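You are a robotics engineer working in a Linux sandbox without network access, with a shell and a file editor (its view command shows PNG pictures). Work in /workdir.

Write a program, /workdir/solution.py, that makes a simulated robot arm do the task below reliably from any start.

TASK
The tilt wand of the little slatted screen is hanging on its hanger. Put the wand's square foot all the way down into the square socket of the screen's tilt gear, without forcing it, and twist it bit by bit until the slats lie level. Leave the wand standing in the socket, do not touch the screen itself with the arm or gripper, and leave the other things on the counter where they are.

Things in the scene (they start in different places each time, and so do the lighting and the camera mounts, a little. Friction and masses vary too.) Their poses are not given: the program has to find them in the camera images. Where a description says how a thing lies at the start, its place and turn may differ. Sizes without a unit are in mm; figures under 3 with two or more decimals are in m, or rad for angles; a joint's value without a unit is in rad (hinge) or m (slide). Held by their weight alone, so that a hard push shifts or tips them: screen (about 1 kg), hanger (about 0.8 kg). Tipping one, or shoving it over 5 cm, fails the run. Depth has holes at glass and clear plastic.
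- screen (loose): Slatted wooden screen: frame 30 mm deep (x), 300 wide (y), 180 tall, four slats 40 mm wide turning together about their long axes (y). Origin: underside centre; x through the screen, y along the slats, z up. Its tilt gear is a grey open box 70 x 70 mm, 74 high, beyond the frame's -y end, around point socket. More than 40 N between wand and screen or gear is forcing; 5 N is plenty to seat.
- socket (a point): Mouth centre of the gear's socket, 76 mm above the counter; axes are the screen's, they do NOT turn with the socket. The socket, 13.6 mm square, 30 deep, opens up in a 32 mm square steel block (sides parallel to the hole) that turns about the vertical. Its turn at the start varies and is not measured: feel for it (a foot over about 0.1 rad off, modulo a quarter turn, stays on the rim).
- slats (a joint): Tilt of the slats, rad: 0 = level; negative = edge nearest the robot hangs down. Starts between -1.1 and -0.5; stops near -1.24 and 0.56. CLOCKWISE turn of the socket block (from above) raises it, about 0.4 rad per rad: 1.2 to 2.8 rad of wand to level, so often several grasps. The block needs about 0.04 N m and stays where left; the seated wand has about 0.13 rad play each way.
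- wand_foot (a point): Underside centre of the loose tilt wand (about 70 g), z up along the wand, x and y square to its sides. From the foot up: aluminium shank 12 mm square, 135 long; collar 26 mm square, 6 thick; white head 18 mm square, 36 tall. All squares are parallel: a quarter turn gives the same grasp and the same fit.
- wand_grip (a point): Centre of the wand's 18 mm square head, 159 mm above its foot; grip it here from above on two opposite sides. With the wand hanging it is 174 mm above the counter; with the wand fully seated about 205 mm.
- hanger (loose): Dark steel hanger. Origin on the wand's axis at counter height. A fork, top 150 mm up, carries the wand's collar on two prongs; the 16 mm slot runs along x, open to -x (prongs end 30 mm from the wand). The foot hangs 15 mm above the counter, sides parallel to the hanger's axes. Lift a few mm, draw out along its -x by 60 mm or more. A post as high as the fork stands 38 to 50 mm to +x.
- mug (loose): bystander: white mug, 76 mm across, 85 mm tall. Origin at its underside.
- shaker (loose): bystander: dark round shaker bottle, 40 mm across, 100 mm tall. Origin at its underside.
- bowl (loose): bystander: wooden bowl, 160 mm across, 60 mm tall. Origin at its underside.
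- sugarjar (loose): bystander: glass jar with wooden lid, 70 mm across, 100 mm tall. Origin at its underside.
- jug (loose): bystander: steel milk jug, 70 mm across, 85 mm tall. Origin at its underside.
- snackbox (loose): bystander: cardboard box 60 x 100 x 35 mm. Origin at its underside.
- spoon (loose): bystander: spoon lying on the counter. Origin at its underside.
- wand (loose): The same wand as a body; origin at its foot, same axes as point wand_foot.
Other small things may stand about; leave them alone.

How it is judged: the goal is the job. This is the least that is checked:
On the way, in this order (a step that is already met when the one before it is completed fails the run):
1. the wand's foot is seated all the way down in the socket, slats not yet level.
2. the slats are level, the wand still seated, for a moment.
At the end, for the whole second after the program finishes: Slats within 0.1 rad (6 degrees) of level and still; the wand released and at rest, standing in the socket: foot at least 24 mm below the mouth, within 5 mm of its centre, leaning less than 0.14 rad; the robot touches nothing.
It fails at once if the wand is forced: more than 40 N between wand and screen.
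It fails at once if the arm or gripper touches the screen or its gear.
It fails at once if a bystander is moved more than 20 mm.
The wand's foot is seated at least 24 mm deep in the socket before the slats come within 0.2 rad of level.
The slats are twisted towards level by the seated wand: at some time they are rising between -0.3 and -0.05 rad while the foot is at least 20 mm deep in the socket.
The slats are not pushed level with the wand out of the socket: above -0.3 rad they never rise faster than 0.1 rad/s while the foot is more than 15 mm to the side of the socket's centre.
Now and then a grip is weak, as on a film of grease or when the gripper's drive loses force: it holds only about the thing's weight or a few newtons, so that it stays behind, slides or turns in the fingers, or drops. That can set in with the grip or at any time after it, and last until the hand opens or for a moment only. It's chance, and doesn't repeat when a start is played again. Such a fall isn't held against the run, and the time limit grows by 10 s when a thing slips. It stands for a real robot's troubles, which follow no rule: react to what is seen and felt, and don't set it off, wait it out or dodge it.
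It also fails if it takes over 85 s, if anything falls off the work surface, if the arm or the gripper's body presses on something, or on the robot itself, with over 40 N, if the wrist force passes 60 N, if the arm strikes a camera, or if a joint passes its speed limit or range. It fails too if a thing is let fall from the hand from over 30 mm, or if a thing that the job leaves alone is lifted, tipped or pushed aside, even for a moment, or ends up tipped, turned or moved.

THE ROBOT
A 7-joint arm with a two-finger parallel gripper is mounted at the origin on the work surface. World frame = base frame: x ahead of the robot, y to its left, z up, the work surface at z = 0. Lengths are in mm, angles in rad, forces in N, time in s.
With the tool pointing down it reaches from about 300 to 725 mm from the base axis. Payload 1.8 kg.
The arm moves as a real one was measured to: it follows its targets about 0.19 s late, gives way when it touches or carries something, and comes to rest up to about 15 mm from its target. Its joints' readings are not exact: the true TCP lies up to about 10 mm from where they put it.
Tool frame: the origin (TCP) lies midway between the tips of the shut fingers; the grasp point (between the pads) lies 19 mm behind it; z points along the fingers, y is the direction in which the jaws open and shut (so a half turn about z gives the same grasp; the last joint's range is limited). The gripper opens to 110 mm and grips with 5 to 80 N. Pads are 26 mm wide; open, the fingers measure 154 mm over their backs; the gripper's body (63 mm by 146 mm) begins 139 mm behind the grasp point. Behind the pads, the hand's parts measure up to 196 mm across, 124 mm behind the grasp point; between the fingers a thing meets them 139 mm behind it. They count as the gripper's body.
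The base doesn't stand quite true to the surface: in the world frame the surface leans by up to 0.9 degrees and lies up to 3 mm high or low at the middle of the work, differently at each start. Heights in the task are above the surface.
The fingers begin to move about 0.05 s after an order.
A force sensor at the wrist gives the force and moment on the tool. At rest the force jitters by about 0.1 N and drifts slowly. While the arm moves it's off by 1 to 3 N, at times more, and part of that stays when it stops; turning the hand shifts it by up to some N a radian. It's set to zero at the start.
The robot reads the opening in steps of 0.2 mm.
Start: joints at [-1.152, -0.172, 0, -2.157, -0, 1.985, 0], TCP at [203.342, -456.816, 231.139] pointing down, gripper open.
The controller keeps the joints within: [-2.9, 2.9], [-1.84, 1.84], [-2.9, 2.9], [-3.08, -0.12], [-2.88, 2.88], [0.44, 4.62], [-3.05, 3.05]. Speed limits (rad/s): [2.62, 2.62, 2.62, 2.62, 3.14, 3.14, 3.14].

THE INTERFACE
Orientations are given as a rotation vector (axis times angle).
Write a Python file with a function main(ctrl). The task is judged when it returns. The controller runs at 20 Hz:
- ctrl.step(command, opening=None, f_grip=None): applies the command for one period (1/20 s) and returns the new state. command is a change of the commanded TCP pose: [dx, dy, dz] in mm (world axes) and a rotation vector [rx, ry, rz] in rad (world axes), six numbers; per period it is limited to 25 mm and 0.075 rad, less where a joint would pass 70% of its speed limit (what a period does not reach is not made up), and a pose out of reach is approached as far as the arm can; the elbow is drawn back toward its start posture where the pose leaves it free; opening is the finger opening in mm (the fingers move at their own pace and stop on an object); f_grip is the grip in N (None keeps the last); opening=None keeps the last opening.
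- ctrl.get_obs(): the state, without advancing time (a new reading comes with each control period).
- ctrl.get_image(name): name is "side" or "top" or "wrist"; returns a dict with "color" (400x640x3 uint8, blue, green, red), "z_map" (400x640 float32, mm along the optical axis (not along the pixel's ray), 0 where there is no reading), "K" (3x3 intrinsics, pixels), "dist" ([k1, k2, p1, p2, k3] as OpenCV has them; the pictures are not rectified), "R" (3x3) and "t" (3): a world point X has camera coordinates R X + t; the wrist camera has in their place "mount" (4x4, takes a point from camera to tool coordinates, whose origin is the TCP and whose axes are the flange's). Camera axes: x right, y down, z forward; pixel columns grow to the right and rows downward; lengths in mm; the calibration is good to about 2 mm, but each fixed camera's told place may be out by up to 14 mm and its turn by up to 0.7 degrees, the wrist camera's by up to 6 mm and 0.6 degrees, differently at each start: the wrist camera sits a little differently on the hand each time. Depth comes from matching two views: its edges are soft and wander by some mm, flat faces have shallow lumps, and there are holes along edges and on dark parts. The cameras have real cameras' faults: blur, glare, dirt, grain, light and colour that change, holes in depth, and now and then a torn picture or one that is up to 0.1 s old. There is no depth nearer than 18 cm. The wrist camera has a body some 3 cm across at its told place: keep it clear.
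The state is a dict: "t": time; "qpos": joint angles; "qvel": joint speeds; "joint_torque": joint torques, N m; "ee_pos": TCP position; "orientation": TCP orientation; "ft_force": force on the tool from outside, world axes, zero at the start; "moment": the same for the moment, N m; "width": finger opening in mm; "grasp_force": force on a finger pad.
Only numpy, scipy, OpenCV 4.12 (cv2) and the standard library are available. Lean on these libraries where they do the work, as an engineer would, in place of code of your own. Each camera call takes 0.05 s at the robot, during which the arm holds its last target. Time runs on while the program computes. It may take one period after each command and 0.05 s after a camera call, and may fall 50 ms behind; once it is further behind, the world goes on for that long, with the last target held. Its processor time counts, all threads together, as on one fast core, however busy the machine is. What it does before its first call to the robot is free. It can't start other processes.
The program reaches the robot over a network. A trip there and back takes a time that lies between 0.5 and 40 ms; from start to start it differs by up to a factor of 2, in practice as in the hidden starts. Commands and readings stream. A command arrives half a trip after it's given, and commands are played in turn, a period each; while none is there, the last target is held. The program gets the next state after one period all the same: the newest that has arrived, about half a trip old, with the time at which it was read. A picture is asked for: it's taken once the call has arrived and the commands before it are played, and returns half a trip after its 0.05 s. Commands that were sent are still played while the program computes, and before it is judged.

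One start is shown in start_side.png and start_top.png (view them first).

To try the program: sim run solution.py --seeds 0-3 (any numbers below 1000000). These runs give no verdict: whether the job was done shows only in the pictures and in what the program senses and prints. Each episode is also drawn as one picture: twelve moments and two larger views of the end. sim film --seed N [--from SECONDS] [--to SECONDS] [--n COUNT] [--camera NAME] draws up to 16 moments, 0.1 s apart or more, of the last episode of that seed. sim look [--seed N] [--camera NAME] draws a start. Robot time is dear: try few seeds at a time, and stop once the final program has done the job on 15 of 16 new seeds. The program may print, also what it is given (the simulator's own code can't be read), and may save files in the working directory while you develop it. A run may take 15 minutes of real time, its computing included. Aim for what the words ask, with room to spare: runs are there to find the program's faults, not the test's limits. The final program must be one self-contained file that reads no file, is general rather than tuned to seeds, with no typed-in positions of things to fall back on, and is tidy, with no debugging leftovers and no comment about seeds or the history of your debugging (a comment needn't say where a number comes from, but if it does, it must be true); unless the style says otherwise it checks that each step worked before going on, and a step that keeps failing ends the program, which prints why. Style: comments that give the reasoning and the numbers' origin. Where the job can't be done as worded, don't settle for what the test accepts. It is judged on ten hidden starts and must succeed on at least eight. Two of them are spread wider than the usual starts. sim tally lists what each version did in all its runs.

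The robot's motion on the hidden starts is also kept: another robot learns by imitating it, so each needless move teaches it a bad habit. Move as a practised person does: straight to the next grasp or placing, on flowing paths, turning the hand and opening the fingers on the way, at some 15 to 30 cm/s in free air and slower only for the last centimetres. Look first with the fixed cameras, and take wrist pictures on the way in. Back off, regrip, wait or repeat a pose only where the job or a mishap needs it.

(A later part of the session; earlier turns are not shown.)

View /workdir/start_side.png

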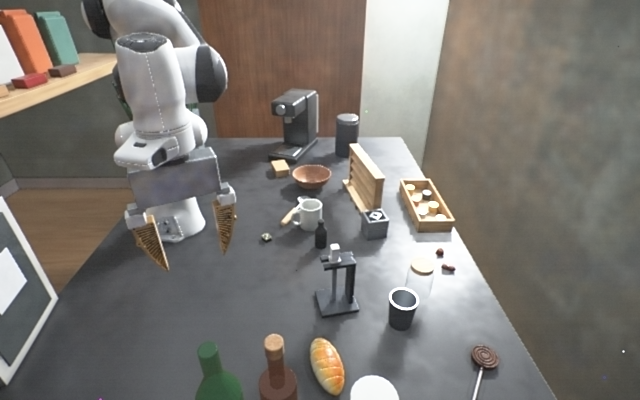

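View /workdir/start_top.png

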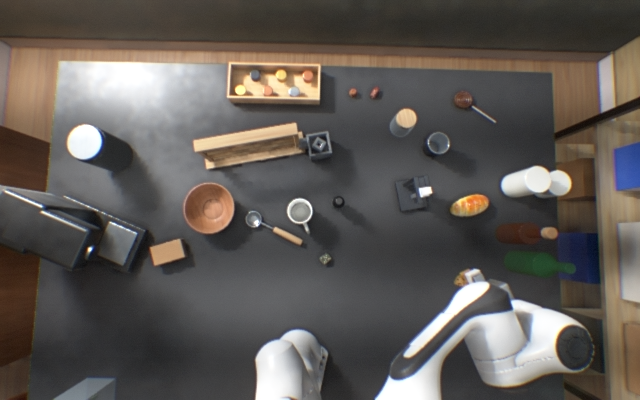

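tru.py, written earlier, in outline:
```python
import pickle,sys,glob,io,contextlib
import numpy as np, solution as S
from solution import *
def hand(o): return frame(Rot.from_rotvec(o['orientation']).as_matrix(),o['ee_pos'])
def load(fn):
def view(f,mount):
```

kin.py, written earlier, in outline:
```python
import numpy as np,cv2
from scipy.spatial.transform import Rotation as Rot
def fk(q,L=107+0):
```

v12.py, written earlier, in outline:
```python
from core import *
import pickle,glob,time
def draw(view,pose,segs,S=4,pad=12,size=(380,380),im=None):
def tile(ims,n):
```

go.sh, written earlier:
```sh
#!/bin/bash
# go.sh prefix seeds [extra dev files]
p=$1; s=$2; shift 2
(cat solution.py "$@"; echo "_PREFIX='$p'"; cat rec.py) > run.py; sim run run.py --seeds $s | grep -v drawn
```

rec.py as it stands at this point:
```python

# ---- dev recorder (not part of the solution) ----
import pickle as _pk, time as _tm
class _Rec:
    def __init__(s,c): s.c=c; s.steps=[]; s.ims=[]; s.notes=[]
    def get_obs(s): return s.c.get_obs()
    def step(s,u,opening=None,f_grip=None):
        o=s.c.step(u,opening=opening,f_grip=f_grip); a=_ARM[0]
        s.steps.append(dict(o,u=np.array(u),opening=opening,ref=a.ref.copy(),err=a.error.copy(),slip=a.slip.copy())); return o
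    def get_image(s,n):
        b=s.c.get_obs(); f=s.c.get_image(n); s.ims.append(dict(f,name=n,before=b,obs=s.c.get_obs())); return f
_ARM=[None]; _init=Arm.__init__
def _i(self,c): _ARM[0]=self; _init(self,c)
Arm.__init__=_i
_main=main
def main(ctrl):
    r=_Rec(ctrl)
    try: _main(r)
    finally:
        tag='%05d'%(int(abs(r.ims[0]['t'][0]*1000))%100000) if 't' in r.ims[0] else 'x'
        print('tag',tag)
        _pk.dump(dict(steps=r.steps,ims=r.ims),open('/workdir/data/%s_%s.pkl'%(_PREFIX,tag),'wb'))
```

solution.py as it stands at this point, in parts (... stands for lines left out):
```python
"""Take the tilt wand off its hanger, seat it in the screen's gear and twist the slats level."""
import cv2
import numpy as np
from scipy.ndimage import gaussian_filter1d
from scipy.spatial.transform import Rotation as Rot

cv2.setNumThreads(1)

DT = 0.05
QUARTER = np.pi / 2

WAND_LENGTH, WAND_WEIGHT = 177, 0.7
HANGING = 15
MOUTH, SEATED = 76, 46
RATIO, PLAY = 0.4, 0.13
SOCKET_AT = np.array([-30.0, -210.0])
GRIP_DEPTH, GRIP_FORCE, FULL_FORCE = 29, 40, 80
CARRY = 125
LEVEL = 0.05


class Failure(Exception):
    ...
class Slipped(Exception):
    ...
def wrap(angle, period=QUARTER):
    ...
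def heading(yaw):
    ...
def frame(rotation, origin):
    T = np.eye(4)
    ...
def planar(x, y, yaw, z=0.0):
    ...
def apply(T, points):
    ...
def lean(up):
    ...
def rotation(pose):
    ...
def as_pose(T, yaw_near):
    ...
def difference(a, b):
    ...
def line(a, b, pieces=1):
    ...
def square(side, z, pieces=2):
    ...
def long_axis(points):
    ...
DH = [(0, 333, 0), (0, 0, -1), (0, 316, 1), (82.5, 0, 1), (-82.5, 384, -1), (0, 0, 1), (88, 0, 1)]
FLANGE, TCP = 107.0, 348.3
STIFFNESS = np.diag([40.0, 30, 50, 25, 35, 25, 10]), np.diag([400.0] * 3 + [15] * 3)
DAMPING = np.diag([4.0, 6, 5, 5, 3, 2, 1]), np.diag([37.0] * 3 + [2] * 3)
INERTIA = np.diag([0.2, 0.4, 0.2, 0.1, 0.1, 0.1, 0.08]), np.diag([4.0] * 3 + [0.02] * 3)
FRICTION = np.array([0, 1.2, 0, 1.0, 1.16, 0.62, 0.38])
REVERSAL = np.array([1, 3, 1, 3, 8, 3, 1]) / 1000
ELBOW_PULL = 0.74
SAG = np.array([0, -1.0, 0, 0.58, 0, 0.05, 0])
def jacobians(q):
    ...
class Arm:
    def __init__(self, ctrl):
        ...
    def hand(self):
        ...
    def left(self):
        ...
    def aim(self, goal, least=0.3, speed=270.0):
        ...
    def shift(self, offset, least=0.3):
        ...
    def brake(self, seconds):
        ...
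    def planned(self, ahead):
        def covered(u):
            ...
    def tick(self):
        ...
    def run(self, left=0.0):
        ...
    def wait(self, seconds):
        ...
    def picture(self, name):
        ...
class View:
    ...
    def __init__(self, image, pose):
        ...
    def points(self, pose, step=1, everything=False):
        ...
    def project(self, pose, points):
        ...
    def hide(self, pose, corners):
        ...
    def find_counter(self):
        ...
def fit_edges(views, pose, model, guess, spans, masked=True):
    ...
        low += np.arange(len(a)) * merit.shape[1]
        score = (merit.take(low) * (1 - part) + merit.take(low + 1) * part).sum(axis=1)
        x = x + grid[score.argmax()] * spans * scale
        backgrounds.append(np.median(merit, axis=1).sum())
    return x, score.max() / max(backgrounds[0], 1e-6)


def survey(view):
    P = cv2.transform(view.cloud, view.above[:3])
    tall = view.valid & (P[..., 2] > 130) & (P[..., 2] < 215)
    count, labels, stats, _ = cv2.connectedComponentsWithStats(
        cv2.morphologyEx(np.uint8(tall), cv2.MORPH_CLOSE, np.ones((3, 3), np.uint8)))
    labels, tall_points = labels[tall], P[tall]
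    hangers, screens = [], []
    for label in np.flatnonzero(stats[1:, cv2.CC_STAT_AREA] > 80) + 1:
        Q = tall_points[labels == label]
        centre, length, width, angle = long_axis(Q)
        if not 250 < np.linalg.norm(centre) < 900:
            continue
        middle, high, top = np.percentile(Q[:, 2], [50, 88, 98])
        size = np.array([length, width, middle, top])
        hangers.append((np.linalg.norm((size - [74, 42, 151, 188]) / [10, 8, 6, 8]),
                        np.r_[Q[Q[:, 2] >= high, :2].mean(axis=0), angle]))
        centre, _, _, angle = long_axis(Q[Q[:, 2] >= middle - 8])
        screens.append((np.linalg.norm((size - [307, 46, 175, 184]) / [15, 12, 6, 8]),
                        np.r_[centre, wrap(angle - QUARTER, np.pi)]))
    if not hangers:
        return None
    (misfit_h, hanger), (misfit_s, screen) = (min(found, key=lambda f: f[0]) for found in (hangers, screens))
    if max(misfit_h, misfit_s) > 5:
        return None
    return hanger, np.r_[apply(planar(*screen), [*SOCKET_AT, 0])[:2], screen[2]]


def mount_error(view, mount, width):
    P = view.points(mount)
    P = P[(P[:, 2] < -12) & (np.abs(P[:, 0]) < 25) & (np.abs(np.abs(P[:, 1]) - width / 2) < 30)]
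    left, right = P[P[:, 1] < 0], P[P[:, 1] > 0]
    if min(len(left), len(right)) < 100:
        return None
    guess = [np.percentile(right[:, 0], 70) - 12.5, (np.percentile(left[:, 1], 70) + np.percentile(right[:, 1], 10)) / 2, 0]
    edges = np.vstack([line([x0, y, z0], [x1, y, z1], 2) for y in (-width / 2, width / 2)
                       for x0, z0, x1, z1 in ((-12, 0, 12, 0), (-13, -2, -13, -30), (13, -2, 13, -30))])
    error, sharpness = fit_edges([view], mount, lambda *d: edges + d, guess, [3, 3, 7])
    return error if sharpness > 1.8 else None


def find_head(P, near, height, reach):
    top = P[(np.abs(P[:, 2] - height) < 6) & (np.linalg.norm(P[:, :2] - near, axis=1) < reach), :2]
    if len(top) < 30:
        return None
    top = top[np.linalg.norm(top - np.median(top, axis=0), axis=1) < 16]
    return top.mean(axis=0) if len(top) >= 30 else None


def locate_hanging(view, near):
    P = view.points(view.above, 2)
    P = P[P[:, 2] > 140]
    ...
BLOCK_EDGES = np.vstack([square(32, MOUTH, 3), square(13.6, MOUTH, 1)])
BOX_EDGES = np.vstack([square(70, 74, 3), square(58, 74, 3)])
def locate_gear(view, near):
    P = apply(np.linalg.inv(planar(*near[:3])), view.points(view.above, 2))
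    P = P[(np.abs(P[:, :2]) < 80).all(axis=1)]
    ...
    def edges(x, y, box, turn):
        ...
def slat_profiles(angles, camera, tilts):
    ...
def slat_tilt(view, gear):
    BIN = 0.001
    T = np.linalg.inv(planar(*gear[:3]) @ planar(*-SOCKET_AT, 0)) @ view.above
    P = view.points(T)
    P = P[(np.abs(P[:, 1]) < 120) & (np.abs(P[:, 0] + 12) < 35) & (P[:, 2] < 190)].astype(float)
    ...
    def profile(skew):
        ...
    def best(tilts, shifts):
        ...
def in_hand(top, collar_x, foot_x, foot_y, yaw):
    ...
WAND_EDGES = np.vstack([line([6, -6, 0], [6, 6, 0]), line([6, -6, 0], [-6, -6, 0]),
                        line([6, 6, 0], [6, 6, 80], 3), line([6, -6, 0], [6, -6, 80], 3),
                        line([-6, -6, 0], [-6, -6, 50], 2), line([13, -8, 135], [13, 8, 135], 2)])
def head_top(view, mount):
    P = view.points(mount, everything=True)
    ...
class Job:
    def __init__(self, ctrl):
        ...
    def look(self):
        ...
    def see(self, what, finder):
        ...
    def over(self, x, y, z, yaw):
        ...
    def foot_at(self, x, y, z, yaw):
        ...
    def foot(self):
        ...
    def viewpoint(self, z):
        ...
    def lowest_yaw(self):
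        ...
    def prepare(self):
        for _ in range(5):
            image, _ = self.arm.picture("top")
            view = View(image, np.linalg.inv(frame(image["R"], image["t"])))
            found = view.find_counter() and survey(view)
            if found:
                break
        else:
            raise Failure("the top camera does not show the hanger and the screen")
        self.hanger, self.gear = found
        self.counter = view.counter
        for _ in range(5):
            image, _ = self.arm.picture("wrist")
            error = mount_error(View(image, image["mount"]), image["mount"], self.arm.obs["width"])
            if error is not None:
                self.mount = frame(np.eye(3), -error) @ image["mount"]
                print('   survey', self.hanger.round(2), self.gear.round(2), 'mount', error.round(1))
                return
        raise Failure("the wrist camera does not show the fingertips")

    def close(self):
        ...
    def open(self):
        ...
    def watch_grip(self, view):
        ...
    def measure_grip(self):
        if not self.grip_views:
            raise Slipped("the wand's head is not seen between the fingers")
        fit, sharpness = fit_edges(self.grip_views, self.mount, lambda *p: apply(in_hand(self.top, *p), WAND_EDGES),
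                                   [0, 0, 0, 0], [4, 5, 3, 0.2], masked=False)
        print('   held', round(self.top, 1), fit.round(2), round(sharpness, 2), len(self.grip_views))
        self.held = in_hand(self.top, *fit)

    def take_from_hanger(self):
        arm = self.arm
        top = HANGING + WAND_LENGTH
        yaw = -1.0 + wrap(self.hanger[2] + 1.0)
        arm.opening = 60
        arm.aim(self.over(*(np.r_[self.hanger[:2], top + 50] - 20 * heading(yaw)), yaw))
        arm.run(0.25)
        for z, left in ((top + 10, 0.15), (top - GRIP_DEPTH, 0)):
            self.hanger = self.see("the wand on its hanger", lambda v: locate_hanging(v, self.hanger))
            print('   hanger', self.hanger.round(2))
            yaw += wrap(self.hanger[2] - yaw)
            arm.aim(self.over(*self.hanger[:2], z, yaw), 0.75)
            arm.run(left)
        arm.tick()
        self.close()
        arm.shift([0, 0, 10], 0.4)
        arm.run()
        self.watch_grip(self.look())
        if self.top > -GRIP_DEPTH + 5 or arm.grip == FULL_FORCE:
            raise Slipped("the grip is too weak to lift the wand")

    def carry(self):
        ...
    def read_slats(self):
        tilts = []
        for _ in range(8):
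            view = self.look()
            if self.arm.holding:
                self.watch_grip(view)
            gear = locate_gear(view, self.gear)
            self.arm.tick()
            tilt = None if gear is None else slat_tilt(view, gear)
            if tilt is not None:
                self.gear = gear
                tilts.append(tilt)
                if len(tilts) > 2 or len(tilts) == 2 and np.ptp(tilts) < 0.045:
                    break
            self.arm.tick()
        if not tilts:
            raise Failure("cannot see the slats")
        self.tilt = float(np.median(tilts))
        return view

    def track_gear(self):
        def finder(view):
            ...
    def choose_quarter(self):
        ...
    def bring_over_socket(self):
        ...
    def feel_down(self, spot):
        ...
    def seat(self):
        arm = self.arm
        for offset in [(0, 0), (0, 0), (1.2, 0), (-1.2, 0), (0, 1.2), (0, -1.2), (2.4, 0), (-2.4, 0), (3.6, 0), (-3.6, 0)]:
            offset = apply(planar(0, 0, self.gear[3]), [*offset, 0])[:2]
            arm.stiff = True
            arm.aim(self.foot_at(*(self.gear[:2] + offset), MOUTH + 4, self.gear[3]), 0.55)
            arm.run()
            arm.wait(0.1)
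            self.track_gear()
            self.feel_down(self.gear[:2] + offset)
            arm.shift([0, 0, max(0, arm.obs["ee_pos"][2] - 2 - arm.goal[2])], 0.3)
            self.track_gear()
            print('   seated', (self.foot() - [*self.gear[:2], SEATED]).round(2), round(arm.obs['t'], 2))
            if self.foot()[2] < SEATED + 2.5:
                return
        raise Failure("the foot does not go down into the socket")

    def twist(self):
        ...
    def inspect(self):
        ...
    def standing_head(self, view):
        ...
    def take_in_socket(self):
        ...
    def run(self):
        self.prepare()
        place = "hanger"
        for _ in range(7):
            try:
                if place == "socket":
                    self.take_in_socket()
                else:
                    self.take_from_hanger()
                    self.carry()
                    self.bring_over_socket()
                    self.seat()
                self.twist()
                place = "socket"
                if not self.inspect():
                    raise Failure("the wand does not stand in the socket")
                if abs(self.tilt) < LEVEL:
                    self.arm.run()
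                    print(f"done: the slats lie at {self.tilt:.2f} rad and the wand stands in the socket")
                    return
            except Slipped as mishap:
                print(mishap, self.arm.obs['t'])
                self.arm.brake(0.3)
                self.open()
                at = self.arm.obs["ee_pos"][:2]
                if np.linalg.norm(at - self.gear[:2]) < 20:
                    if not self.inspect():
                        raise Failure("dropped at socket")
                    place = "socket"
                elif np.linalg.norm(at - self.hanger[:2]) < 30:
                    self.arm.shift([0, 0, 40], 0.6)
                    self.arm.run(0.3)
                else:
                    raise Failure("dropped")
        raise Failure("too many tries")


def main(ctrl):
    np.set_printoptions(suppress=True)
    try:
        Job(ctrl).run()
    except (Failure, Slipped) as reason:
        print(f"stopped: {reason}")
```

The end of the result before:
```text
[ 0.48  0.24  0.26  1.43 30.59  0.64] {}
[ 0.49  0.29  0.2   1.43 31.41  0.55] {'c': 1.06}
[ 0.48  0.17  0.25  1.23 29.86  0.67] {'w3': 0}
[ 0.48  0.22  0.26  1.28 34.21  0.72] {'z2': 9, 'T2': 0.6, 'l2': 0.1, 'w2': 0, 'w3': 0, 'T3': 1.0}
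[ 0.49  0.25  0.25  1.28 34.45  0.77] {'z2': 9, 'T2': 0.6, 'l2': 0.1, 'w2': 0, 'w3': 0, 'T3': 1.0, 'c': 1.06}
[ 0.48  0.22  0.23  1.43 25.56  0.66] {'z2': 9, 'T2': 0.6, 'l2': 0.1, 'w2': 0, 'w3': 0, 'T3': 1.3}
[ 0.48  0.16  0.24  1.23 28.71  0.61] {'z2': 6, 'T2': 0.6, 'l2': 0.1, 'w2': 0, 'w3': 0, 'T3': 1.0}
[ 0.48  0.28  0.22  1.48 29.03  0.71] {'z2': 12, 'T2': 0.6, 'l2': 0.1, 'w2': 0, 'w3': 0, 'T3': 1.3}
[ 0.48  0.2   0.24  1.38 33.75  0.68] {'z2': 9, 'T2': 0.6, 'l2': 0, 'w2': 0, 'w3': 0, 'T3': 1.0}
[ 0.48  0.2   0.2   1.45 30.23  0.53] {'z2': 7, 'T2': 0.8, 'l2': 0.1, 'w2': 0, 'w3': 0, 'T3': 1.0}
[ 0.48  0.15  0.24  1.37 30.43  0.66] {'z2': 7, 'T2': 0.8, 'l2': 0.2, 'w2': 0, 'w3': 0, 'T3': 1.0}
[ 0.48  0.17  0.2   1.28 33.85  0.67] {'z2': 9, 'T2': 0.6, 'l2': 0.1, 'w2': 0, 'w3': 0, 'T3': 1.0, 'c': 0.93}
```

```bash
cd /workdir; cat > ev.py <<'E'
from tru import *
for fn in sorted(glob.glob(sys.argv[1])):
    d,mount,h,g=load(fn);S=d['steps'];last=None;o=[]
    for s in S:
        k=(round(s['grasp_force']/3) if s['opening']==0 else -1)
        if k!=last and s['opening']==0:o.append('%.1f:%.1fN/%.1f'%(s['t'],s['grasp_force'],s['width']))
        last=k
    print(fn[-12:-4],' '.join(o[2:]),[round(head_top(View(f,mount),mount) or 0) for f in d['ims'] if f['obs']['width']<25])
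E
python3 ev.py 'data/d[12]_*'
```

```text
d1_09479  [-32, -32, -32, -33, -33, -32, -32, -32, -33, -33]
d1_34884 3.2:24.1N/16.1 3.3:15.7N/16.8 10.0:42.8N/15.8 [-32, -32, -32, -32, -32, -32, -32, -37]
d1_37867  [-31, -32, -31, -31, -31, -31, -31, -32, -32]
d1_50347  [-32, -32, -32, -32, -32, -32, -32, -32, -32]
d2_18372  [-31, -31, -31, -30, -31, -31, -31, -31, -31]
d2_18945  [-29, -29, -29, -29, -29, -29, -29, -29, -29, -29]
d2_24046 4.2:6.6N/17.5 4.3:3.5N/17.8 8.2:0.0N/60.0 8.4:40.0N/15.3 [-22, -30, -30, -30, -30, -30, -30, -30, -30, -30]
d2_32162  [-29, -29, -30, -29, -29, -29, -29, -29, -29]
d2_36011 12.4:18.2N/16.3 12.5:12.1N/17.0 19.4:0.0N/60.0 19.6:40.2N/15.1 24.4:0.0N/60.0 24.6:40.2N/15.1 [-29, -29, -29, -29, -29, -29, -29, -29, -31, -31, -28, -28, -27, -28, -28]
d2_56114  [-29, -30, -29, -30, -30, -30, -29, -29, -30]
d2_57212  [-31, -31, -31, -31, -31, -31, -31, -31, -31, -31]
d2_68880  [-29, -30, -29, -29, -29, -29, -29, -29, -29]
```

```bash
cd /workdir; cat > t8.py <<'E'
from kin import *
from solution import *
np.set_printoptions(suppress=True,precision=2,linewidth=170)
LO=np.array([-2.9,-1.84,-2.9,-3.08,-2.88,.44,-3.05]);HI=np.array([2.9,1.84,2.9,-.12,2.88,4.62,3.05])
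def pose(r,z,yaw,b): return np.r_[r,0,z,yaw,b*np.sin(yaw),-b*np.cos(yaw)]
def ik(g):
    q=np.array([0,-.172,0,-2.157,0,1.985,0]);s=np.array([500,0,231,0,0,0.])
    for a in list(np.linspace(0,1,25))+[1]*10:
        t=s+(g-s)*a;p,R,J=fk(q,348.3);Ji=np.linalg.pinv(J);e=difference((p,Rot.from_matrix(R)),(t[:3],rotation(t)))
        q=q+np.clip(Ji@e,-.3,.3)-.3*q[2]*(np.eye(7)-Ji@J)[2]
    return q,np.abs(e[:3]).max()
for z,b,rs in((14,.785,range(300,701,50)),(14,.6,range(300,701,50)),(205,.785,(480,550,620,690)),(205,.97,(480,550,620,690))):
    print(z,b,'cols yaw 0..3.14 step .39: q4/q5/q6')
    for r in rs:
        o=[]
        for yaw in np.linspace(0,3.14,9):
            q,e=ik(pose(r,z,yaw,b));o.append('%5.2f/%5.2f/%4.2f'%(q[3],q[4],q[5]) if e<1 and (q>LO+.1).all() and (q<HI-.1).all() else '       --       ')
        print(r,' '.join(o))
E
python3 t8.py
```

```text
14 0.785 cols yaw 0..3.14 step .39: q4/q5/q6
300        --               --               --        -2.91/ 1.01/2.22 -2.68/ 0.73/2.09 -2.47/ 0.51/1.97 -2.30/ 0.33/1.86        --               --       
350        --               --               --        -2.79/ 1.08/2.24 -2.55/ 0.77/2.08 -2.32/ 0.53/1.93 -2.13/ 0.34/1.80        --               --       
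400        --               --        -2.89/ 1.59/2.42 -2.67/ 1.12/2.24 -2.42/ 0.79/2.07 -2.16/ 0.55/1.89 -1.94/ 0.35/1.73        --               --       
450        --               --        -2.76/ 1.62/2.44 -2.54/ 1.14/2.25 -2.27/ 0.80/2.04 -1.99/ 0.55/1.84 -1.73/ 0.35/1.65 -1.53/ 0.17/1.51        --       
500 -2.97/ 0.00/4.16 -2.72/ 2.29/2.65 -2.62/ 1.62/2.46 -2.40/ 1.14/2.25 -2.12/ 0.80/2.02 -1.80/ 0.56/1.78 -1.48/ 0.36/1.56 -1.22/ 0.17/1.38        --       
550 -2.84/-0.00/4.04 -2.57/ 2.26/2.69 -2.48/ 1.60/2.48 -2.26/ 1.13/2.24 -1.95/ 0.79/1.98 -1.58/ 0.56/1.71 -1.16/ 0.36/1.43 -0.53/ 0.19/1.07        --       
600 -2.70/ 0.00/3.93 -2.42/ 2.21/2.73 -2.34/ 1.56/2.49 -2.10/ 1.10/2.23 -1.75/ 0.78/1.94 -1.31/ 0.55/1.62        --               --               --       
650 -2.55/-0.00/3.83 -2.27/ 2.14/2.77 -2.19/ 1.51/2.51 -1.93/ 1.07/2.22 -1.53/ 0.76/1.89 -0.90/ 0.56/1.47        --               --               --       
700 -2.39/-0.00/3.73 -2.11/ 2.04/2.81 -2.03/ 1.44/2.52 -1.74/ 1.02/2.19 -1.26/ 0.74/1.81        --               --               --               --       
14 0.6 cols yaw 0..3.14 step .39: q4/q5/q6
300        --               --               --               --        -2.80/ 0.70/2.26 -2.62/ 0.49/2.14 -2.48/ 0.31/2.04        --               --       
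350        --               --               --        -2.86/ 1.01/2.42 -2.67/ 0.73/2.25 -2.48/ 0.51/2.11 -2.32/ 0.32/2.00        --               --       
400        --               --        -2.89/ 1.46/2.65 -2.73/ 1.04/2.43 -2.52/ 0.74/2.24 -2.32/ 0.51/2.08 -2.15/ 0.32/1.94        --               --       
450        --        -2.77/ 2.10/2.89 -2.75/ 1.46/2.65 -2.59/ 1.03/2.43 -2.38/ 0.73/2.22 -2.15/ 0.51/2.03 -1.96/ 0.32/1.88 -1.82/ 0.15/1.77        --       
500 -2.94/ 0.00/3.70 -2.63/ 2.02/2.90 -2.61/ 1.42/2.66 -2.44/ 1.01/2.42 -2.22/ 0.72/2.19 -1.97/ 0.50/1.98 -1.75/ 0.32/1.80 -1.58/ 0.15/1.67        --       
550 -2.79/-0.00/3.62 -2.50/ 1.92/2.92 -2.46/ 1.36/2.66 -2.29/ 0.98/2.40 -2.05/ 0.70/2.15 -1.77/ 0.49/1.92 -1.50/ 0.31/1.70 -1.27/ 0.15/1.54        --       
600 -2.64/ 0.00/3.54 -2.36/ 1.78/2.93 -2.32/ 1.29/2.66 -2.13/ 0.93/2.38 -1.86/ 0.67/2.10 -1.53/ 0.48/1.83 -1.17/ 0.31/1.57 -0.76/ 0.15/1.32        --       
650 -2.48/-0.00/3.45 -2.23/ 1.61/2.95 -2.16/ 1.20/2.65 -1.96/ 0.88/2.35 -1.65/ 0.65/2.04 -1.24/ 0.46/1.73        --               --               --       
700 -2.31/-0.00/3.37 -2.09/ 1.40/2.96 -2.00/ 1.09/2.63 -1.76/ 0.83/2.31 -1.39/ 0.62/1.96 -0.71/ 0.46/1.52        --               --               --       
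205 0.785 cols yaw 0..3.14 step .39: q4/q5/q6
480        --        -2.97/ 0.96/2.91 -2.73/ 1.03/2.34 -2.44/ 0.87/1.98 -2.12/ 0.70/1.72 -1.79/ 0.53/1.48 -1.46/ 0.37/1.26 -1.19/ 0.19/1.08        --       
550 -2.93/-0.00/3.32 -2.72/ 1.26/2.88 -2.54/ 1.09/2.37 -2.25/ 0.90/2.01 -1.89/ 0.71/1.70 -1.48/ 0.55/1.41 -0.98/ 0.41/1.09        --               --       
620 -2.71/-0.00/3.32 -2.50/ 1.32/2.84 -2.33/ 1.10/2.39 -2.02/ 0.90/2.01 -1.61/ 0.72/1.67 -1.04/ 0.58/1.28        --               --               --       
690 -2.49/ 0.00/3.29 -2.29/ 1.27/2.83 -2.11/ 1.07/2.39 -1.77/ 0.88/1.99 -1.25/ 0.72/1.59        --               --               --               --       
205 0.97 cols yaw 0..3.14 step .39: q4/q5/q6
480        --               --        -2.77/ 1.26/2.20 -2.44/ 1.00/1.86 -2.06/ 0.79/1.59 -1.66/ 0.61/1.33 -1.24/ 0.44/1.06 -0.70/ 0.26/0.76        --       
550        --        -2.74/ 1.84/2.78 -2.58/ 1.34/2.25 -2.24/ 1.05/1.89 -1.83/ 0.82/1.58 -1.33/ 0.65/1.25        --               --               --       
620 -2.82/ 0.00/3.72 -2.53/ 1.87/2.74 -2.38/ 1.37/2.29 -2.03/ 1.06/1.91 -1.55/ 0.84/1.55 -0.72/ 0.72/1.08        --               --               --       
690 -2.60/ 0.00/3.66 -2.32/ 1.84/2.75 -2.16/ 1.36/2.31 -1.78/ 1.06/1.91 -1.17/ 0.86/1.48        --               --               --               --
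```

```bash
cd /workdir; cat > drop.py <<'E'

# dev only: let the wand slide out somewhere on the carry
_tick=Arm.tick; _st={}
_prep=Job.prepare
def _prep2(self):
    _prep(self); _st['after']=1.0+(abs(self.mount[0,3])*7.31%1)*3.8; print('drop after',round(_st['after'],2))
Job.prepare=_prep2
def _tick2(self):
    if self.holding and 't0' not in _st: _st['t0']=self.obs['t']
    if self.holding and 'done' not in _st and self.obs['t']>_st['t0']+_st['after']:
        _st.setdefault('n',0); _st['n']+=1; self.opening=20
        if _st['n']>5: self.opening=0; _st['done']=1
    _tick(self)
Arm.tick=_tick2
E
cat > drop_look.py <<'E'
_run=Job.run
def _run2(self):
    try: _run(self)
    except Failure as e: print(e)
    a=self.arm; p=a.obs['ee_pos']; a.opening=110; a.aim(self.over(p[0]-25,p[1]+30,320,-1.0),1.0); a.run(); a.wait(.3); self.look()
Job.run=_run2
E
./go.sh e1 20-25 drop.py drop_look.py | grep -v '  gear\|slats\|hanger'; cat > v23.py <<'E'
from tru import *
from v12 import tile
ims=[]
for fn in sorted(glob.glob('data/e1_*')):
    d,mount,h,g=load(fn);f=d['ims'][-1];v=view(f,mount);H=cv2.transform(v.cloud,v.above[:3])[...,2]
    c=cv2.applyColorMap(np.clip(H*6,0,255).astype(np.uint8),cv2.COLORMAP_TURBO);c[~v.valid]=0;ims+=[f['color'],c]
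cv2.imwrite('a.png',cv2.resize(tile(ims,4),None,fx=.75,fy=.75,interpolation=cv2.INTER_AREA))
E
python3 v23.py
```

View /workdir/a.png

```text
seed 20: ran (10.08 s)
  peaks (forces smoothed over 0.04 s; joint_speed as a share of its limit): {'wrist_N': 1.91, 'joint_speed': 0.36}
  printed:
       survey [ 574.31 -436.9     0.27] [ 547.93 -227.83    0.02] mount [-1.   0.  -3.4]
    drop after 2.96
       held -28.9 [-0.4   0.25 -0.45 -0.05] 2.51 5
    the wand has left the fingers 7.1667
    dropped
    tag 65219
seed 21: ran (8.34 s)
  peaks (forces smoothed over 0.04 s; joint_speed as a share of its limit): {'wrist_N': 2.07, 'joint_speed': 0.45}
  printed:
       survey [ 466.99 -334.19    2.86] [ 590.91 -172.42   -0.05] mount [ 1.3  0.8 -2. ]
    drop after 1.52
    the wand has left the fingers 5.4417
    dropped
    tag 33155
seed 22: ran (9.07 s)
  peaks (forces smoothed over 0.04 s; joint_speed as a share of its limit): {'wrist_N': 2.24, 'joint_speed': 0.22}
  printed:
       survey [ 452.82 -360.17    0.22] [654.59 -33.87   0.05] mount [-2.6  1.2  1. ]
    drop after 2.3
    the wand has left the fingers 6.1667
    dropped
    tag 18475
seed 23: ran (8.74 s)
  peaks (forces smoothed over 0.04 s; joint_speed as a share of its limit): {'wrist_N': 2.28, 'joint_speed': 0.33}
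  printed:
       survey [ 451.87 -402.63    2.61] [ 550.28 -109.37   -0.18] mount [-2.5  0.7 -5.1]
    drop after 2.1
    the wand has left the fingers 5.8333
    dropped
    tag 49731
seed 24: ran (7.85 s)
  peaks (forces smoothed over 0.04 s; joint_speed as a share of its limit): {'wrist_N': 2.24, 'joint_speed': 0.23}
  printed:
       survey [ 426.04 -347.13    2.28] [487.7  -39.9    0.02] mount [ 4.1 -4.8  0.7]
    drop after 1.2
    the wand has left the fingers 4.95
    dropped
    tag 14287
seed 25: ran (13.25 s)
  peaks (forces smoothed over 0.04 s; joint_speed as a share of its limit): {'wrist_N': 2.16, 'joint_speed': 0.36}
  printed:
       survey [ 496.82 -384.06    2.39] [575.93 -14.92  -0.06] mount [-2.9 -4.  -2. ]
    drop after 4.06
       held -30.4 [-1.4  -0.62 -0.68 -0.03] 3.17 4
       top moved -30.383651733398438 -8.310635566711426 7.7667
       held -8.3 [ 2.3   0.75 -0.52 -0.  ] 2.1 1
    the wand has left the fingers 8.0667
    dropped at socket
    tag 30380
6 run
```

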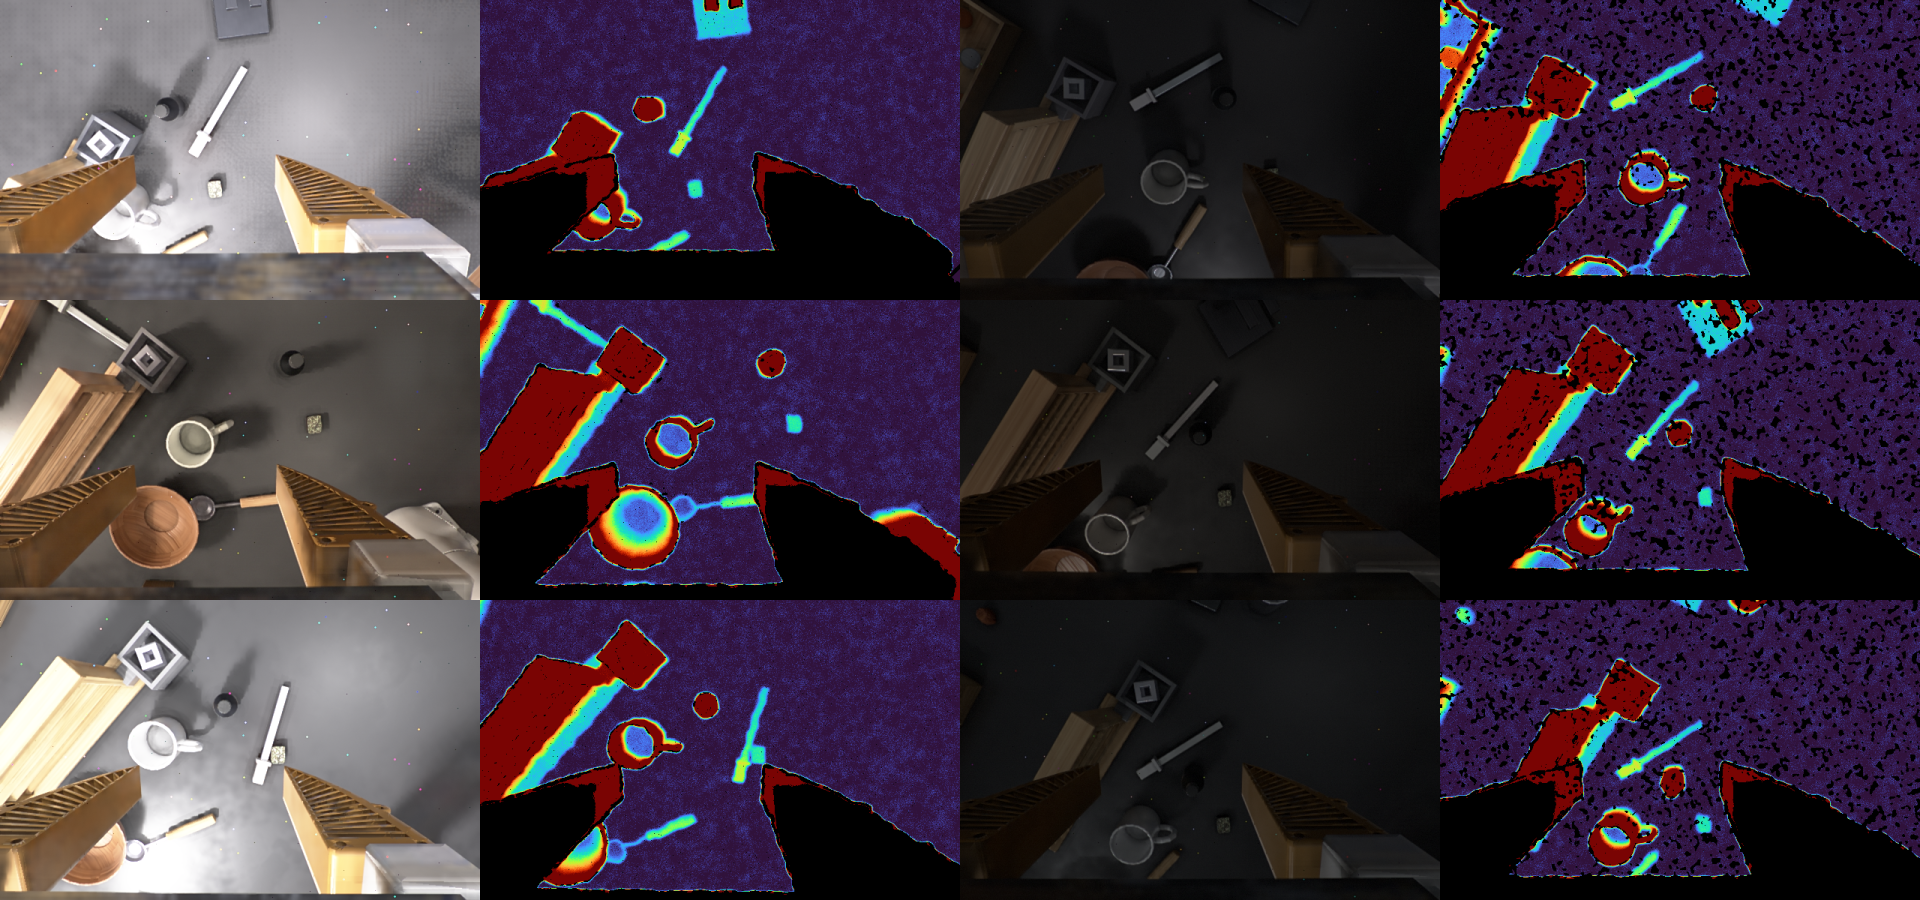

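```bash
cd /workdir; cat > t9.py <<'E'
exec(open('t8.py').read().split('for z,b,rs')[0])
for z,b,rs,ys in((15,.96,(360,400,450,500,560,620),(-1.0,-1.3,-1.57,-1.85,-2.1,-2.4)),(200,-.56,(480,550,620,700),(-.4,-.7,-1,-1.5,-2,-2.3,-2.6))):
    print(z,b,ys)
    for r in rs:
        o=[]
        for yaw in ys:
            q,e=ik(pose(r,z,yaw,b));o.append('%5.2f/%5.2f/%4.2f/%5.2f'%tuple(q[3:]) if e<1 and (q>LO+.1).all() and (q<HI-.1).all() else '          --          ')
        print(r,' '.join(o))
E
python3 t9.py
cat > v24.py <<'E'
from tru import *
import solution
src=open('solution.py').read()
a=src.index('def survey');b=src.index('def find_head')
exec(src[a:b].replace("    if max(misfit_h","    return np.sort([h[0] for h in hangers])[:2],np.sort([h[0] for h in screens])[:2]\n    if max(misfit_h").replace("return error if sharpness > 1.8 else None","return round(sharpness,1),error,(error-guess)[:2]"))
for fn in sorted(glob.glob('data/[de][12]_*')):
    d=pickle.load(open(fn,'rb'));f=d['ims'][0];v=View(f,np.linalg.inv(frame(f['R'],f['t'])));v.find_counter();w=d['ims'][1]
    print(fn[-9:-4],*survey(v),*mount_error(View(w,w['mount']),w['mount'],w['obs']['width']),int(w['color'].mean()),int(f['color'].mean()))
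E
python3 v24.py
```

```text
15 0.96 (-1.0, -1.3, -1.57, -1.85, -2.1, -2.4)
360 -2.81/-1.27/2.12/ 2.87 -2.60/-0.99/2.02/ 2.82 -2.41/-0.79/1.92/ 2.80 -2.21/-0.62/1.80/ 2.81 -2.05/-0.48/1.69/ 2.83 -1.87/-0.33/1.58/ 2.89
400 -2.72/-1.33/2.13/ 2.83 -2.51/-1.03/2.02/ 2.77 -2.30/-0.82/1.90/ 2.75 -2.09/-0.63/1.77/ 2.76 -1.90/-0.49/1.65/ 2.79 -1.70/-0.34/1.51/ 2.85
450 -2.61/-1.38/2.15/ 2.77 -2.38/-1.06/2.02/ 2.71 -2.16/-0.84/1.88/ 2.69 -1.92/-0.65/1.72/ 2.70 -1.70/-0.51/1.58/ 2.73 -1.45/-0.36/1.41/ 2.80
500 -2.48/-1.40/2.16/ 2.71 -2.25/-1.08/2.01/ 2.64 -2.01/-0.85/1.85/ 2.62 -1.73/-0.66/1.67/ 2.63 -1.47/-0.53/1.50/ 2.66 -1.13/-0.38/1.28/ 2.73
560 -2.32/-1.41/2.18/ 2.62 -2.07/-1.08/2.00/ 2.56 -1.80/-0.86/1.81/ 2.53 -1.46/-0.68/1.59/ 2.53 -1.09/-0.55/1.36/ 2.56           --          
620 -2.14/-1.40/2.19/ 2.53 -1.87/-1.08/1.98/ 2.46 -1.55/-0.86/1.76/ 2.43 -1.10/-0.69/1.48/ 2.42           --                     --          
200 -0.56 (-0.4, -0.7, -1, -1.5, -2, -2.3, -2.6)
480 -1.56/ 0.15/1.39/ 0.27 -1.68/ 0.26/1.48/ 0.46 -1.84/ 0.37/1.59/ 0.65 -2.15/ 0.53/1.83/ 0.95 -2.46/ 0.67/2.13/ 1.29 -2.63/ 0.71/2.33/ 1.57 -2.78/ 0.68/2.56/ 1.94
550 -1.13/ 0.16/1.24/ 0.30 -1.32/ 0.28/1.36/ 0.51 -1.53/ 0.38/1.52/ 0.70 -1.91/ 0.54/1.81/ 1.00 -2.26/ 0.68/2.14/ 1.33 -2.43/ 0.73/2.37/ 1.59 -2.58/ 0.70/2.61/ 1.93
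620           --                     --           -1.10/ 0.39/1.37/ 0.78 -1.62/ 0.54/1.75/ 1.06 -2.02/ 0.67/2.13/ 1.39 -2.22/ 0.71/2.37/ 1.63 -2.36/ 0.69/2.62/ 1.96
700           --                     --                     --           -1.17/ 0.53/1.63/ 1.16 -1.71/ 0.64/2.08/ 1.46 -1.94/ 0.68/2.34/ 1.70 -2.10/ 0.64/2.58/ 2.02
09479 [0.507 4.973] [0.289 9.984] 3.3 [-3.211 -3.968 -2.   ] [ 0.171 -0.129] 21 124
34884 [0.466 5.872] [ 0.298 13.717] 3.9 [-0.675 -0.13  -3.7  ] [ 0.429 -0.129] 60 103
37867 [0.438 5.402] [0.413 9.127] 3.8 [-4.277  1.33  -3.   ] [ 0.    -0.557] 141 113
50347 [0.457 6.048] [ 0.367 10.451] 3.5 [-4.823  1.189  0.5  ] [ 0.6   -0.086] 113 108
18372 [0.339 5.543] [0.183 8.901] 4.3 [-0.213  2.724 -2.4  ] [1.157 0.3  ] 104 168
18945 [0.723 5.319] [ 0.462 10.761] 3.6 [-5.273  2.41   2.   ] [0.129 0.129] 117 200
24046 [0.405 5.378] [0.446 9.695] 3.2 [0.367 0.087 3.4  ] [-0.429 -0.3  ] 110 117
32162 [0.676 5.466] [0.462 9.32 ] 3.5 [4.271 1.573 1.3  ] [ 1.157 -0.129] 17 157
36011 [1.001 5.802] [0.945 9.818] 3.9 [-1.74  -1.343 -2.   ] [-0.729 -0.129] 68 102
56114 [0.853 5.877] [0.45  8.032] 3.9 [-4.027 -4.059  2.   ] [ 0.    -0.429] 114 107
57212 [0.614 5.976] [ 0.36  10.934] 3.1 [-1.219  1.847 -5.7  ] [0.686 0.129] 126 115
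68880 [ 0.664 10.32 ] [ 0.486 10.68 ] 3.8 [-2.075 -1.72  -1.7  ] [ 0.557 -0.3  ] 103 94
14287 [0.612 5.906] [0.496 9.332] 3.7 [ 4.145 -4.839  0.7  ] [ 0.129 -0.3  ] 141 98
18475 [0.491 5.451] [0.322 7.79 ] 3.1 [-2.598  1.186  1.   ] [0.171 0.3  ] 21 118
30380 [0.356 5.899] [0.271 8.496] 4.2 [-2.934 -4.038 -2.   ] [ 0.129 -0.3  ] 74 101
33155 [1.003 6.146] [0.52  8.558] 4.0 [ 1.26   0.776 -2.   ] [0.557 0.129] 18 120
49731 [0.92  5.644] [0.502 9.431] 4.2 [-2.458  0.749 -5.1  ] [ 1.157 -0.129] 156 107
65219 [ 0.707 12.031] [0.408 8.593] 4.0 [-0.986  0.044 -3.4  ] [ 0.129 -0.557] 20 103
```

```bash
cd /workdir; cp solution.py old_v2.py; cat > solution.py <<'E'
"""Take the tilt wand off its hanger, seat it in the screen's gear and twist the slats level.

1. The top camera gives the hanger and the screen to a few centimetres.
2. The wrist camera refines this on the way in: depth for a first guess, colour edges for
   the last millimetre. Foot and socket are measured in the same camera, so the errors of its
   mount and of the joint readings cancel. That matters, as the fit has 0.8 mm to spare.
3. The carry passes in front of the screen, where the wrist camera reads the slats' tilt.
4. The wand is seated by feel and twisted until the socket block has made the turn that this
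   tilt calls for. The last joint's range is enough for that in one grasp.
5. The hand withdraws to the front of the screen and reads the slats again. It grasps again
   only if they are not level.
A weak grip is renewed where the wand is supported; a dropped wand is sought and picked up.

Lengths are in mm, angles in rad, forces in N. Sizes are from the task description, except
those marked "measured", which are from wrist camera pictures of the things.
"""
import cv2
import numpy as np
from scipy.ndimage import gaussian_filter1d
from scipy.spatial.transform import Rotation as Rot

cv2.setNumThreads(1)    # processor time counts over all threads, so more of them gain nothing

DT = 0.05
QUARTER = np.pi / 2

# The wand, as heights over its foot, and its weight (70 g).
COLLAR, HEAD, WAND_TOP, WAND_WEIGHT = 135, 141, 177, 0.7
# Heights over the counter: the foot on the hanger, the socket's mouth, the foot when seated.
HANGING, MOUTH, SEATED = 15, 76, 46
SOCKET_AT = np.array([-30.0, -210.0])   # in the screen's frame (measured)
RATIO, PLAY = 0.4, 0.13                 # slat tilt per turn of the block; the wand's play in it
LEVEL = 0.05        # half the 0.1 allowed; the rest covers the reading, good to about 0.02

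GRIP_DEPTH = 29     # of the 36 mm head; keeps the fingertips 7 mm clear of the collar
GRIP_FORCE, FULL_FORCE = 40, 80
# Foot heights for carrying: 25 mm over the tallest bystander (100) and over the fork (150).
OVER_CLUTTER, OVER_FORK = 125, 175
# With this yaw of the hand against the screen, the wide side of the wrist camera's picture
# runs along the slats and the fingers do not hide them.
VIEW_YAW = -1.0
# Angle between fingers and wand when it is picked off the counter. The hand then leans 0.96
# at the counter, where its body clears by 80 mm, and 0.56 at the socket.
SLANT = 0.56


class Failure(Exception):
    """A step keeps failing; the program ends."""


class Lost(Exception):
    """The wand is not in the fingers or not where it was put; it has to be sought."""


# ---------------------------------------------------------------------------- geometry

def wrap(angle, period=QUARTER):
    """The equivalent angle nearest zero; by default for a square's symmetry."""
    return (angle + period / 2) % period - period / 2


def heading(yaw):
    return np.array([np.cos(yaw), np.sin(yaw)])


def bearing(point):
    return np.arctan2(point[1], point[0])


def frame(matrix, origin):
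    T = np.eye(4)
    T[:3, :3], T[:3, 3] = matrix, origin
    return T


def planar(x, y, yaw, z=0.0):
    c, s = np.cos(yaw), np.sin(yaw)
    return frame([[c, -s, 0], [s, c, 0], [0, 0, 1]], [x, y, z])


def apply(T, points):
    return np.asarray(points) @ T[:3, :3].T + T[:3, 3]


def within(T, points):
    """The points in the coordinates of frame T."""
    return (np.asarray(points) - T[:3, 3]) @ T[:3, :3]


def lean(up):
    """The shortest rotation that takes the z axis to the direction `up`."""
    axis = np.array([-up[1], up[0], 0.0])
    size = np.linalg.norm(axis)
    return Rot.from_rotvec(axis * np.arctan2(size, up[2]) / max(size, 1e-12))


# A hand pose is [x, y, z, yaw, lean about x, lean about y]. Such poses can be added and
# blended, and the unwrapped yaw tells which way round the last joint has to go.

def rotation(pose):
    return Rot.from_rotvec([pose[4], pose[5], 0]) * Rot.from_euler("xz", [np.pi, pose[3]])


def as_pose(T, yaw_near):
    tilt = lean(-T[:3, 2])
    yaw = yaw_near + wrap(bearing(tilt.inv().apply(T[:3, 0])) - yaw_near, 2 * np.pi)
    return np.r_[T[:3, 3], yaw, tilt.as_rotvec()[:2]]


def difference(a, b):
    """Shift and rotation vector from a to b, each a (position, Rotation) pair."""
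    return np.r_[b[0] - a[0], (b[1] * a[1].inv()).as_rotvec()]


def line(a, b, pieces=1):
    knots = np.linspace(a, b, pieces + 1)
    return np.stack([knots[:-1], knots[1:]], axis=1)


def square(side, z, pieces=2):
    corners = np.c_[np.array([[-1, -1], [1, -1], [1, 1], [-1, 1]]) * side / 2, [z] * 4]
    return np.vstack([line(a, b, pieces) for a, b in zip(corners, np.roll(corners, -1, axis=0))])


def long_axis(points):
    """Centre, length, width and direction of the smallest rectangle round the points."""
    centre, (a, b), angle = cv2.minAreaRect(np.ascontiguousarray(points[:, :2], np.float32))
    if b > a:
        a, b, angle = b, a, angle + 90
    return np.array(centre), a, b, np.radians(angle)


def upright_grip(top, collar_x, foot_x, foot_y, yaw):
    """The wand's frame in the tool's, gripped from above; `top` is its upper end on tool z.

    The fingers centre the head, so the collar has no offset along y.
    """
    foot = np.array([foot_x, foot_y, top + WAND_TOP])
    down = foot - [collar_x, 0, top + WAND_TOP - HEAD]
    return frame((lean(down) * Rot.from_euler("xz", [np.pi, yaw])).as_matrix(), foot)


def slanted_grip():
    """The wand's frame in the tool's, gripped at SLANT with the foot toward the camera.

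    The TCP is 11 mm past the collar and 1.5 mm above the wand's axis, which keeps the pads'
    corners (13 mm out) 4 mm off both the collar and the counter.
    """
    R = Rot.from_euler("xy", [np.pi, SLANT]).as_matrix()
    return frame(R, -R @ [1.5, 0, HEAD + 11])


def lying(x, y, yaw):
    """The frame of a wand that lies with its collar at x, y and its foot toward yaw.

    It rests on the collar (13 mm from the axis) and on the foot's edge (6 mm).
    """
    R = Rot.from_euler("y", np.arcsin(7 / COLLAR) - QUARTER).as_matrix()
    return planar(x, y, yaw) @ frame(R, [0, 0, 13] - R @ [0, 0, COLLAR])


# ---------------------------------------------------------------------------- the arm

# Modified Denavit-Hartenberg table (a, d, twist in quarter turns) of a Franka arm, and the
# distances of flange and TCP from the last joint. They reproduce this robot's TCP readings.
DH = [(0, 333, 0), (0, 0, -1), (0, 316, 1), (82.5, 0, 1), (-82.5, 384, -1), (0, 0, 1), (88, 0, 1)]
FLANGE, TCP = 107.0, 348.3
# The servo acts as springs and dampers, one set at the joints and one at the flange. These
# values (SI units) reproduce its logged joint torques. The inertia is a rough estimate.
STIFFNESS = np.diag([40.0, 30, 50, 25, 35, 25, 10]), np.diag([400.0] * 3 + [15] * 3)
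DAMPING = np.diag([4.0, 6, 5, 5, 3, 2, 1]), np.diag([37.0] * 3 + [2] * 3)
INERTIA = np.diag([0.2, 0.4, 0.2, 0.1, 0.1, 0.1, 0.08]), np.diag([4.0] * 3 + [0.02] * 3)
# From the same logs: about 95% of each joint's dry friction and its steady load (N m), and the
# rate (1/s) at which the controller draws the elbow back. That pull keeps joints 1 and 3
# creeping against each other; cancelling their friction as well would make them hunt.
FRICTION = np.array([0, 1.2, 0, 1.0, 1.16, 0.62, 0.38])
SAG = np.array([0, -1.0, 0, 0.58, 0, 0.05, 0])
ELBOW_PULL = 0.74
# Joint error that builds up the full friction torque in one period. These and the gains in
# Arm.tick were tuned on a simulation of that servo model.
REVERSAL = np.array([1, 3, 1, 3, 8, 3, 1]) / 1000
# Cruising speeds; the turn rate stays under the controller's 1.5 rad/s.
SPEED, TURN_RATE = 270.0, 1.25


def jacobians(q):
    """Jacobians of the TCP (in mm) and of the flange (in m)."""
    T, axes, origins = np.eye(4), [], []
    for (a, d, twist), angle in zip(DH, q):
        ca, sa, c, s = 1 - abs(twist), twist, np.cos(angle), np.sin(angle)
        T = T @ [[c, -s, 0, a], [s * ca, c * ca, -sa, -sa * d], [s * sa, c * sa, ca, ca * d], [0, 0, 0, 1]]
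        axes.append(T[:3, 2])
        origins.append(T[:3, 3])
    axes, origins = np.array(axes), np.array(origins)
    return [np.vstack([np.cross(axes, origins[-1] + reach * axes[-1] - origins).T / unit, axes.T])
            for reach, unit in ((TCP, 1), (FLANGE, 1000))]


class Arm:
    """Moves the hand along a sum of smooth strokes.

    A new stroke can start before the last has ended, so corners are rounded and corrections
    blend in without a stop. Joint friction alone would leave the hand several mm short, so the
    command leads the path by what the servo's springs need to supply the expected torques.
    """

    def __init__(self, ctrl):
        self.ctrl, self.obs = ctrl, ctrl.get_obs()
        self.goal = as_pose(self.hand, 0.0)
        self.ref, self.rate, self.strokes = self.goal.copy(), np.zeros(6), []
        self.sent = self.ref[:3], rotation(self.ref)
        self.trail = [self.sent] * 3    # the readings follow the led path two periods late
        self.sliding, self.trim = np.zeros(7), np.zeros(7)
        self.opening, self.force = None, GRIP_FORCE
        self.stiff = True               # False: no feedback, so that the socket guides the hand
        self.holding = self.weak = False

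    @property
    def hand(self):
        return frame(Rot.from_rotvec(self.obs["orientation"]).as_matrix(), self.obs["ee_pos"])

    @property
    def left(self):
        """Seconds until the last stroke ends."""
        return max([cruise + ramp - done for _, done, cruise, ramp in self.strokes], default=0.0)

    def aim(self, goal, least):
        """Add a stroke to a new goal pose that takes at least `least` seconds."""
        change = goal - self.goal
        cruise = max(least / 2, least - 0.6,
                     np.linalg.norm(change[:3]) / SPEED, np.linalg.norm(change[3:]) / TURN_RATE)
        self.strokes.append((change, 0.0, cruise, min(cruise, 0.6)))
        self.goal = np.array(goal, float)

    def shift(self, offset, least):
        self.aim(self.goal + np.r_[offset, 0, 0, 0], least)

    def brake(self, seconds):
        """Replace all strokes by one that slows down from the present speed."""
        change = self.rate * seconds
        self.strokes, self.goal = [(change, seconds, seconds, seconds)], self.ref + change / 2

    def planned(self, ahead):
        """The path's pose `ahead` seconds from now. A stroke ramps up, cruises, ramps down."""
        def covered(u):     # integral of a smoothstep that rises from 0 to 1 as u does
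            return u - 0.5 if u > 1 else max(u, 0) ** 3 * (1 - u / 2)

        pose = self.goal.copy()
        for change, done, cruise, ramp in self.strokes:
            t = done + ahead
            pose -= change * (1 - (covered(t / ramp) - covered((t - cruise) / ramp)) * ramp / cruise)
        return pose

    def tick(self):
        """Advance by one control period."""
        self.ref, following = self.planned(DT), self.planned(2 * DT)
        self.rate = (following - self.ref) / DT
        self.strokes = [(change, done + DT, cruise, ramp) for change, done, cruise, ramp in self.strokes
                        if done + DT < cruise + ramp - 1e-6]
        wanted = self.ref[:3], rotation(self.ref)

        q = self.obs["qpos"]
        J, J_flange = jacobians(q)
        K, D, M = (joint + J_flange.T @ tool @ J_flange for joint, tool in (STIFFNESS, DAMPING, INERTIA))
        inverse = np.linalg.pinv(J)
        before = inverse @ difference(self.trail[-1], wanted) / DT
        after = inverse @ difference(wanted, (following[:3], rotation(following))) / DT
        speed = (before + after) / 2
        creep = -ELBOW_PULL * q[2] * (np.eye(7) - inverse @ J)[2]
        actual = self.obs["ee_pos"], Rot.from_rotvec(self.obs["orientation"])
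        error = inverse @ difference(actual, self.trail[0]) * self.stiff

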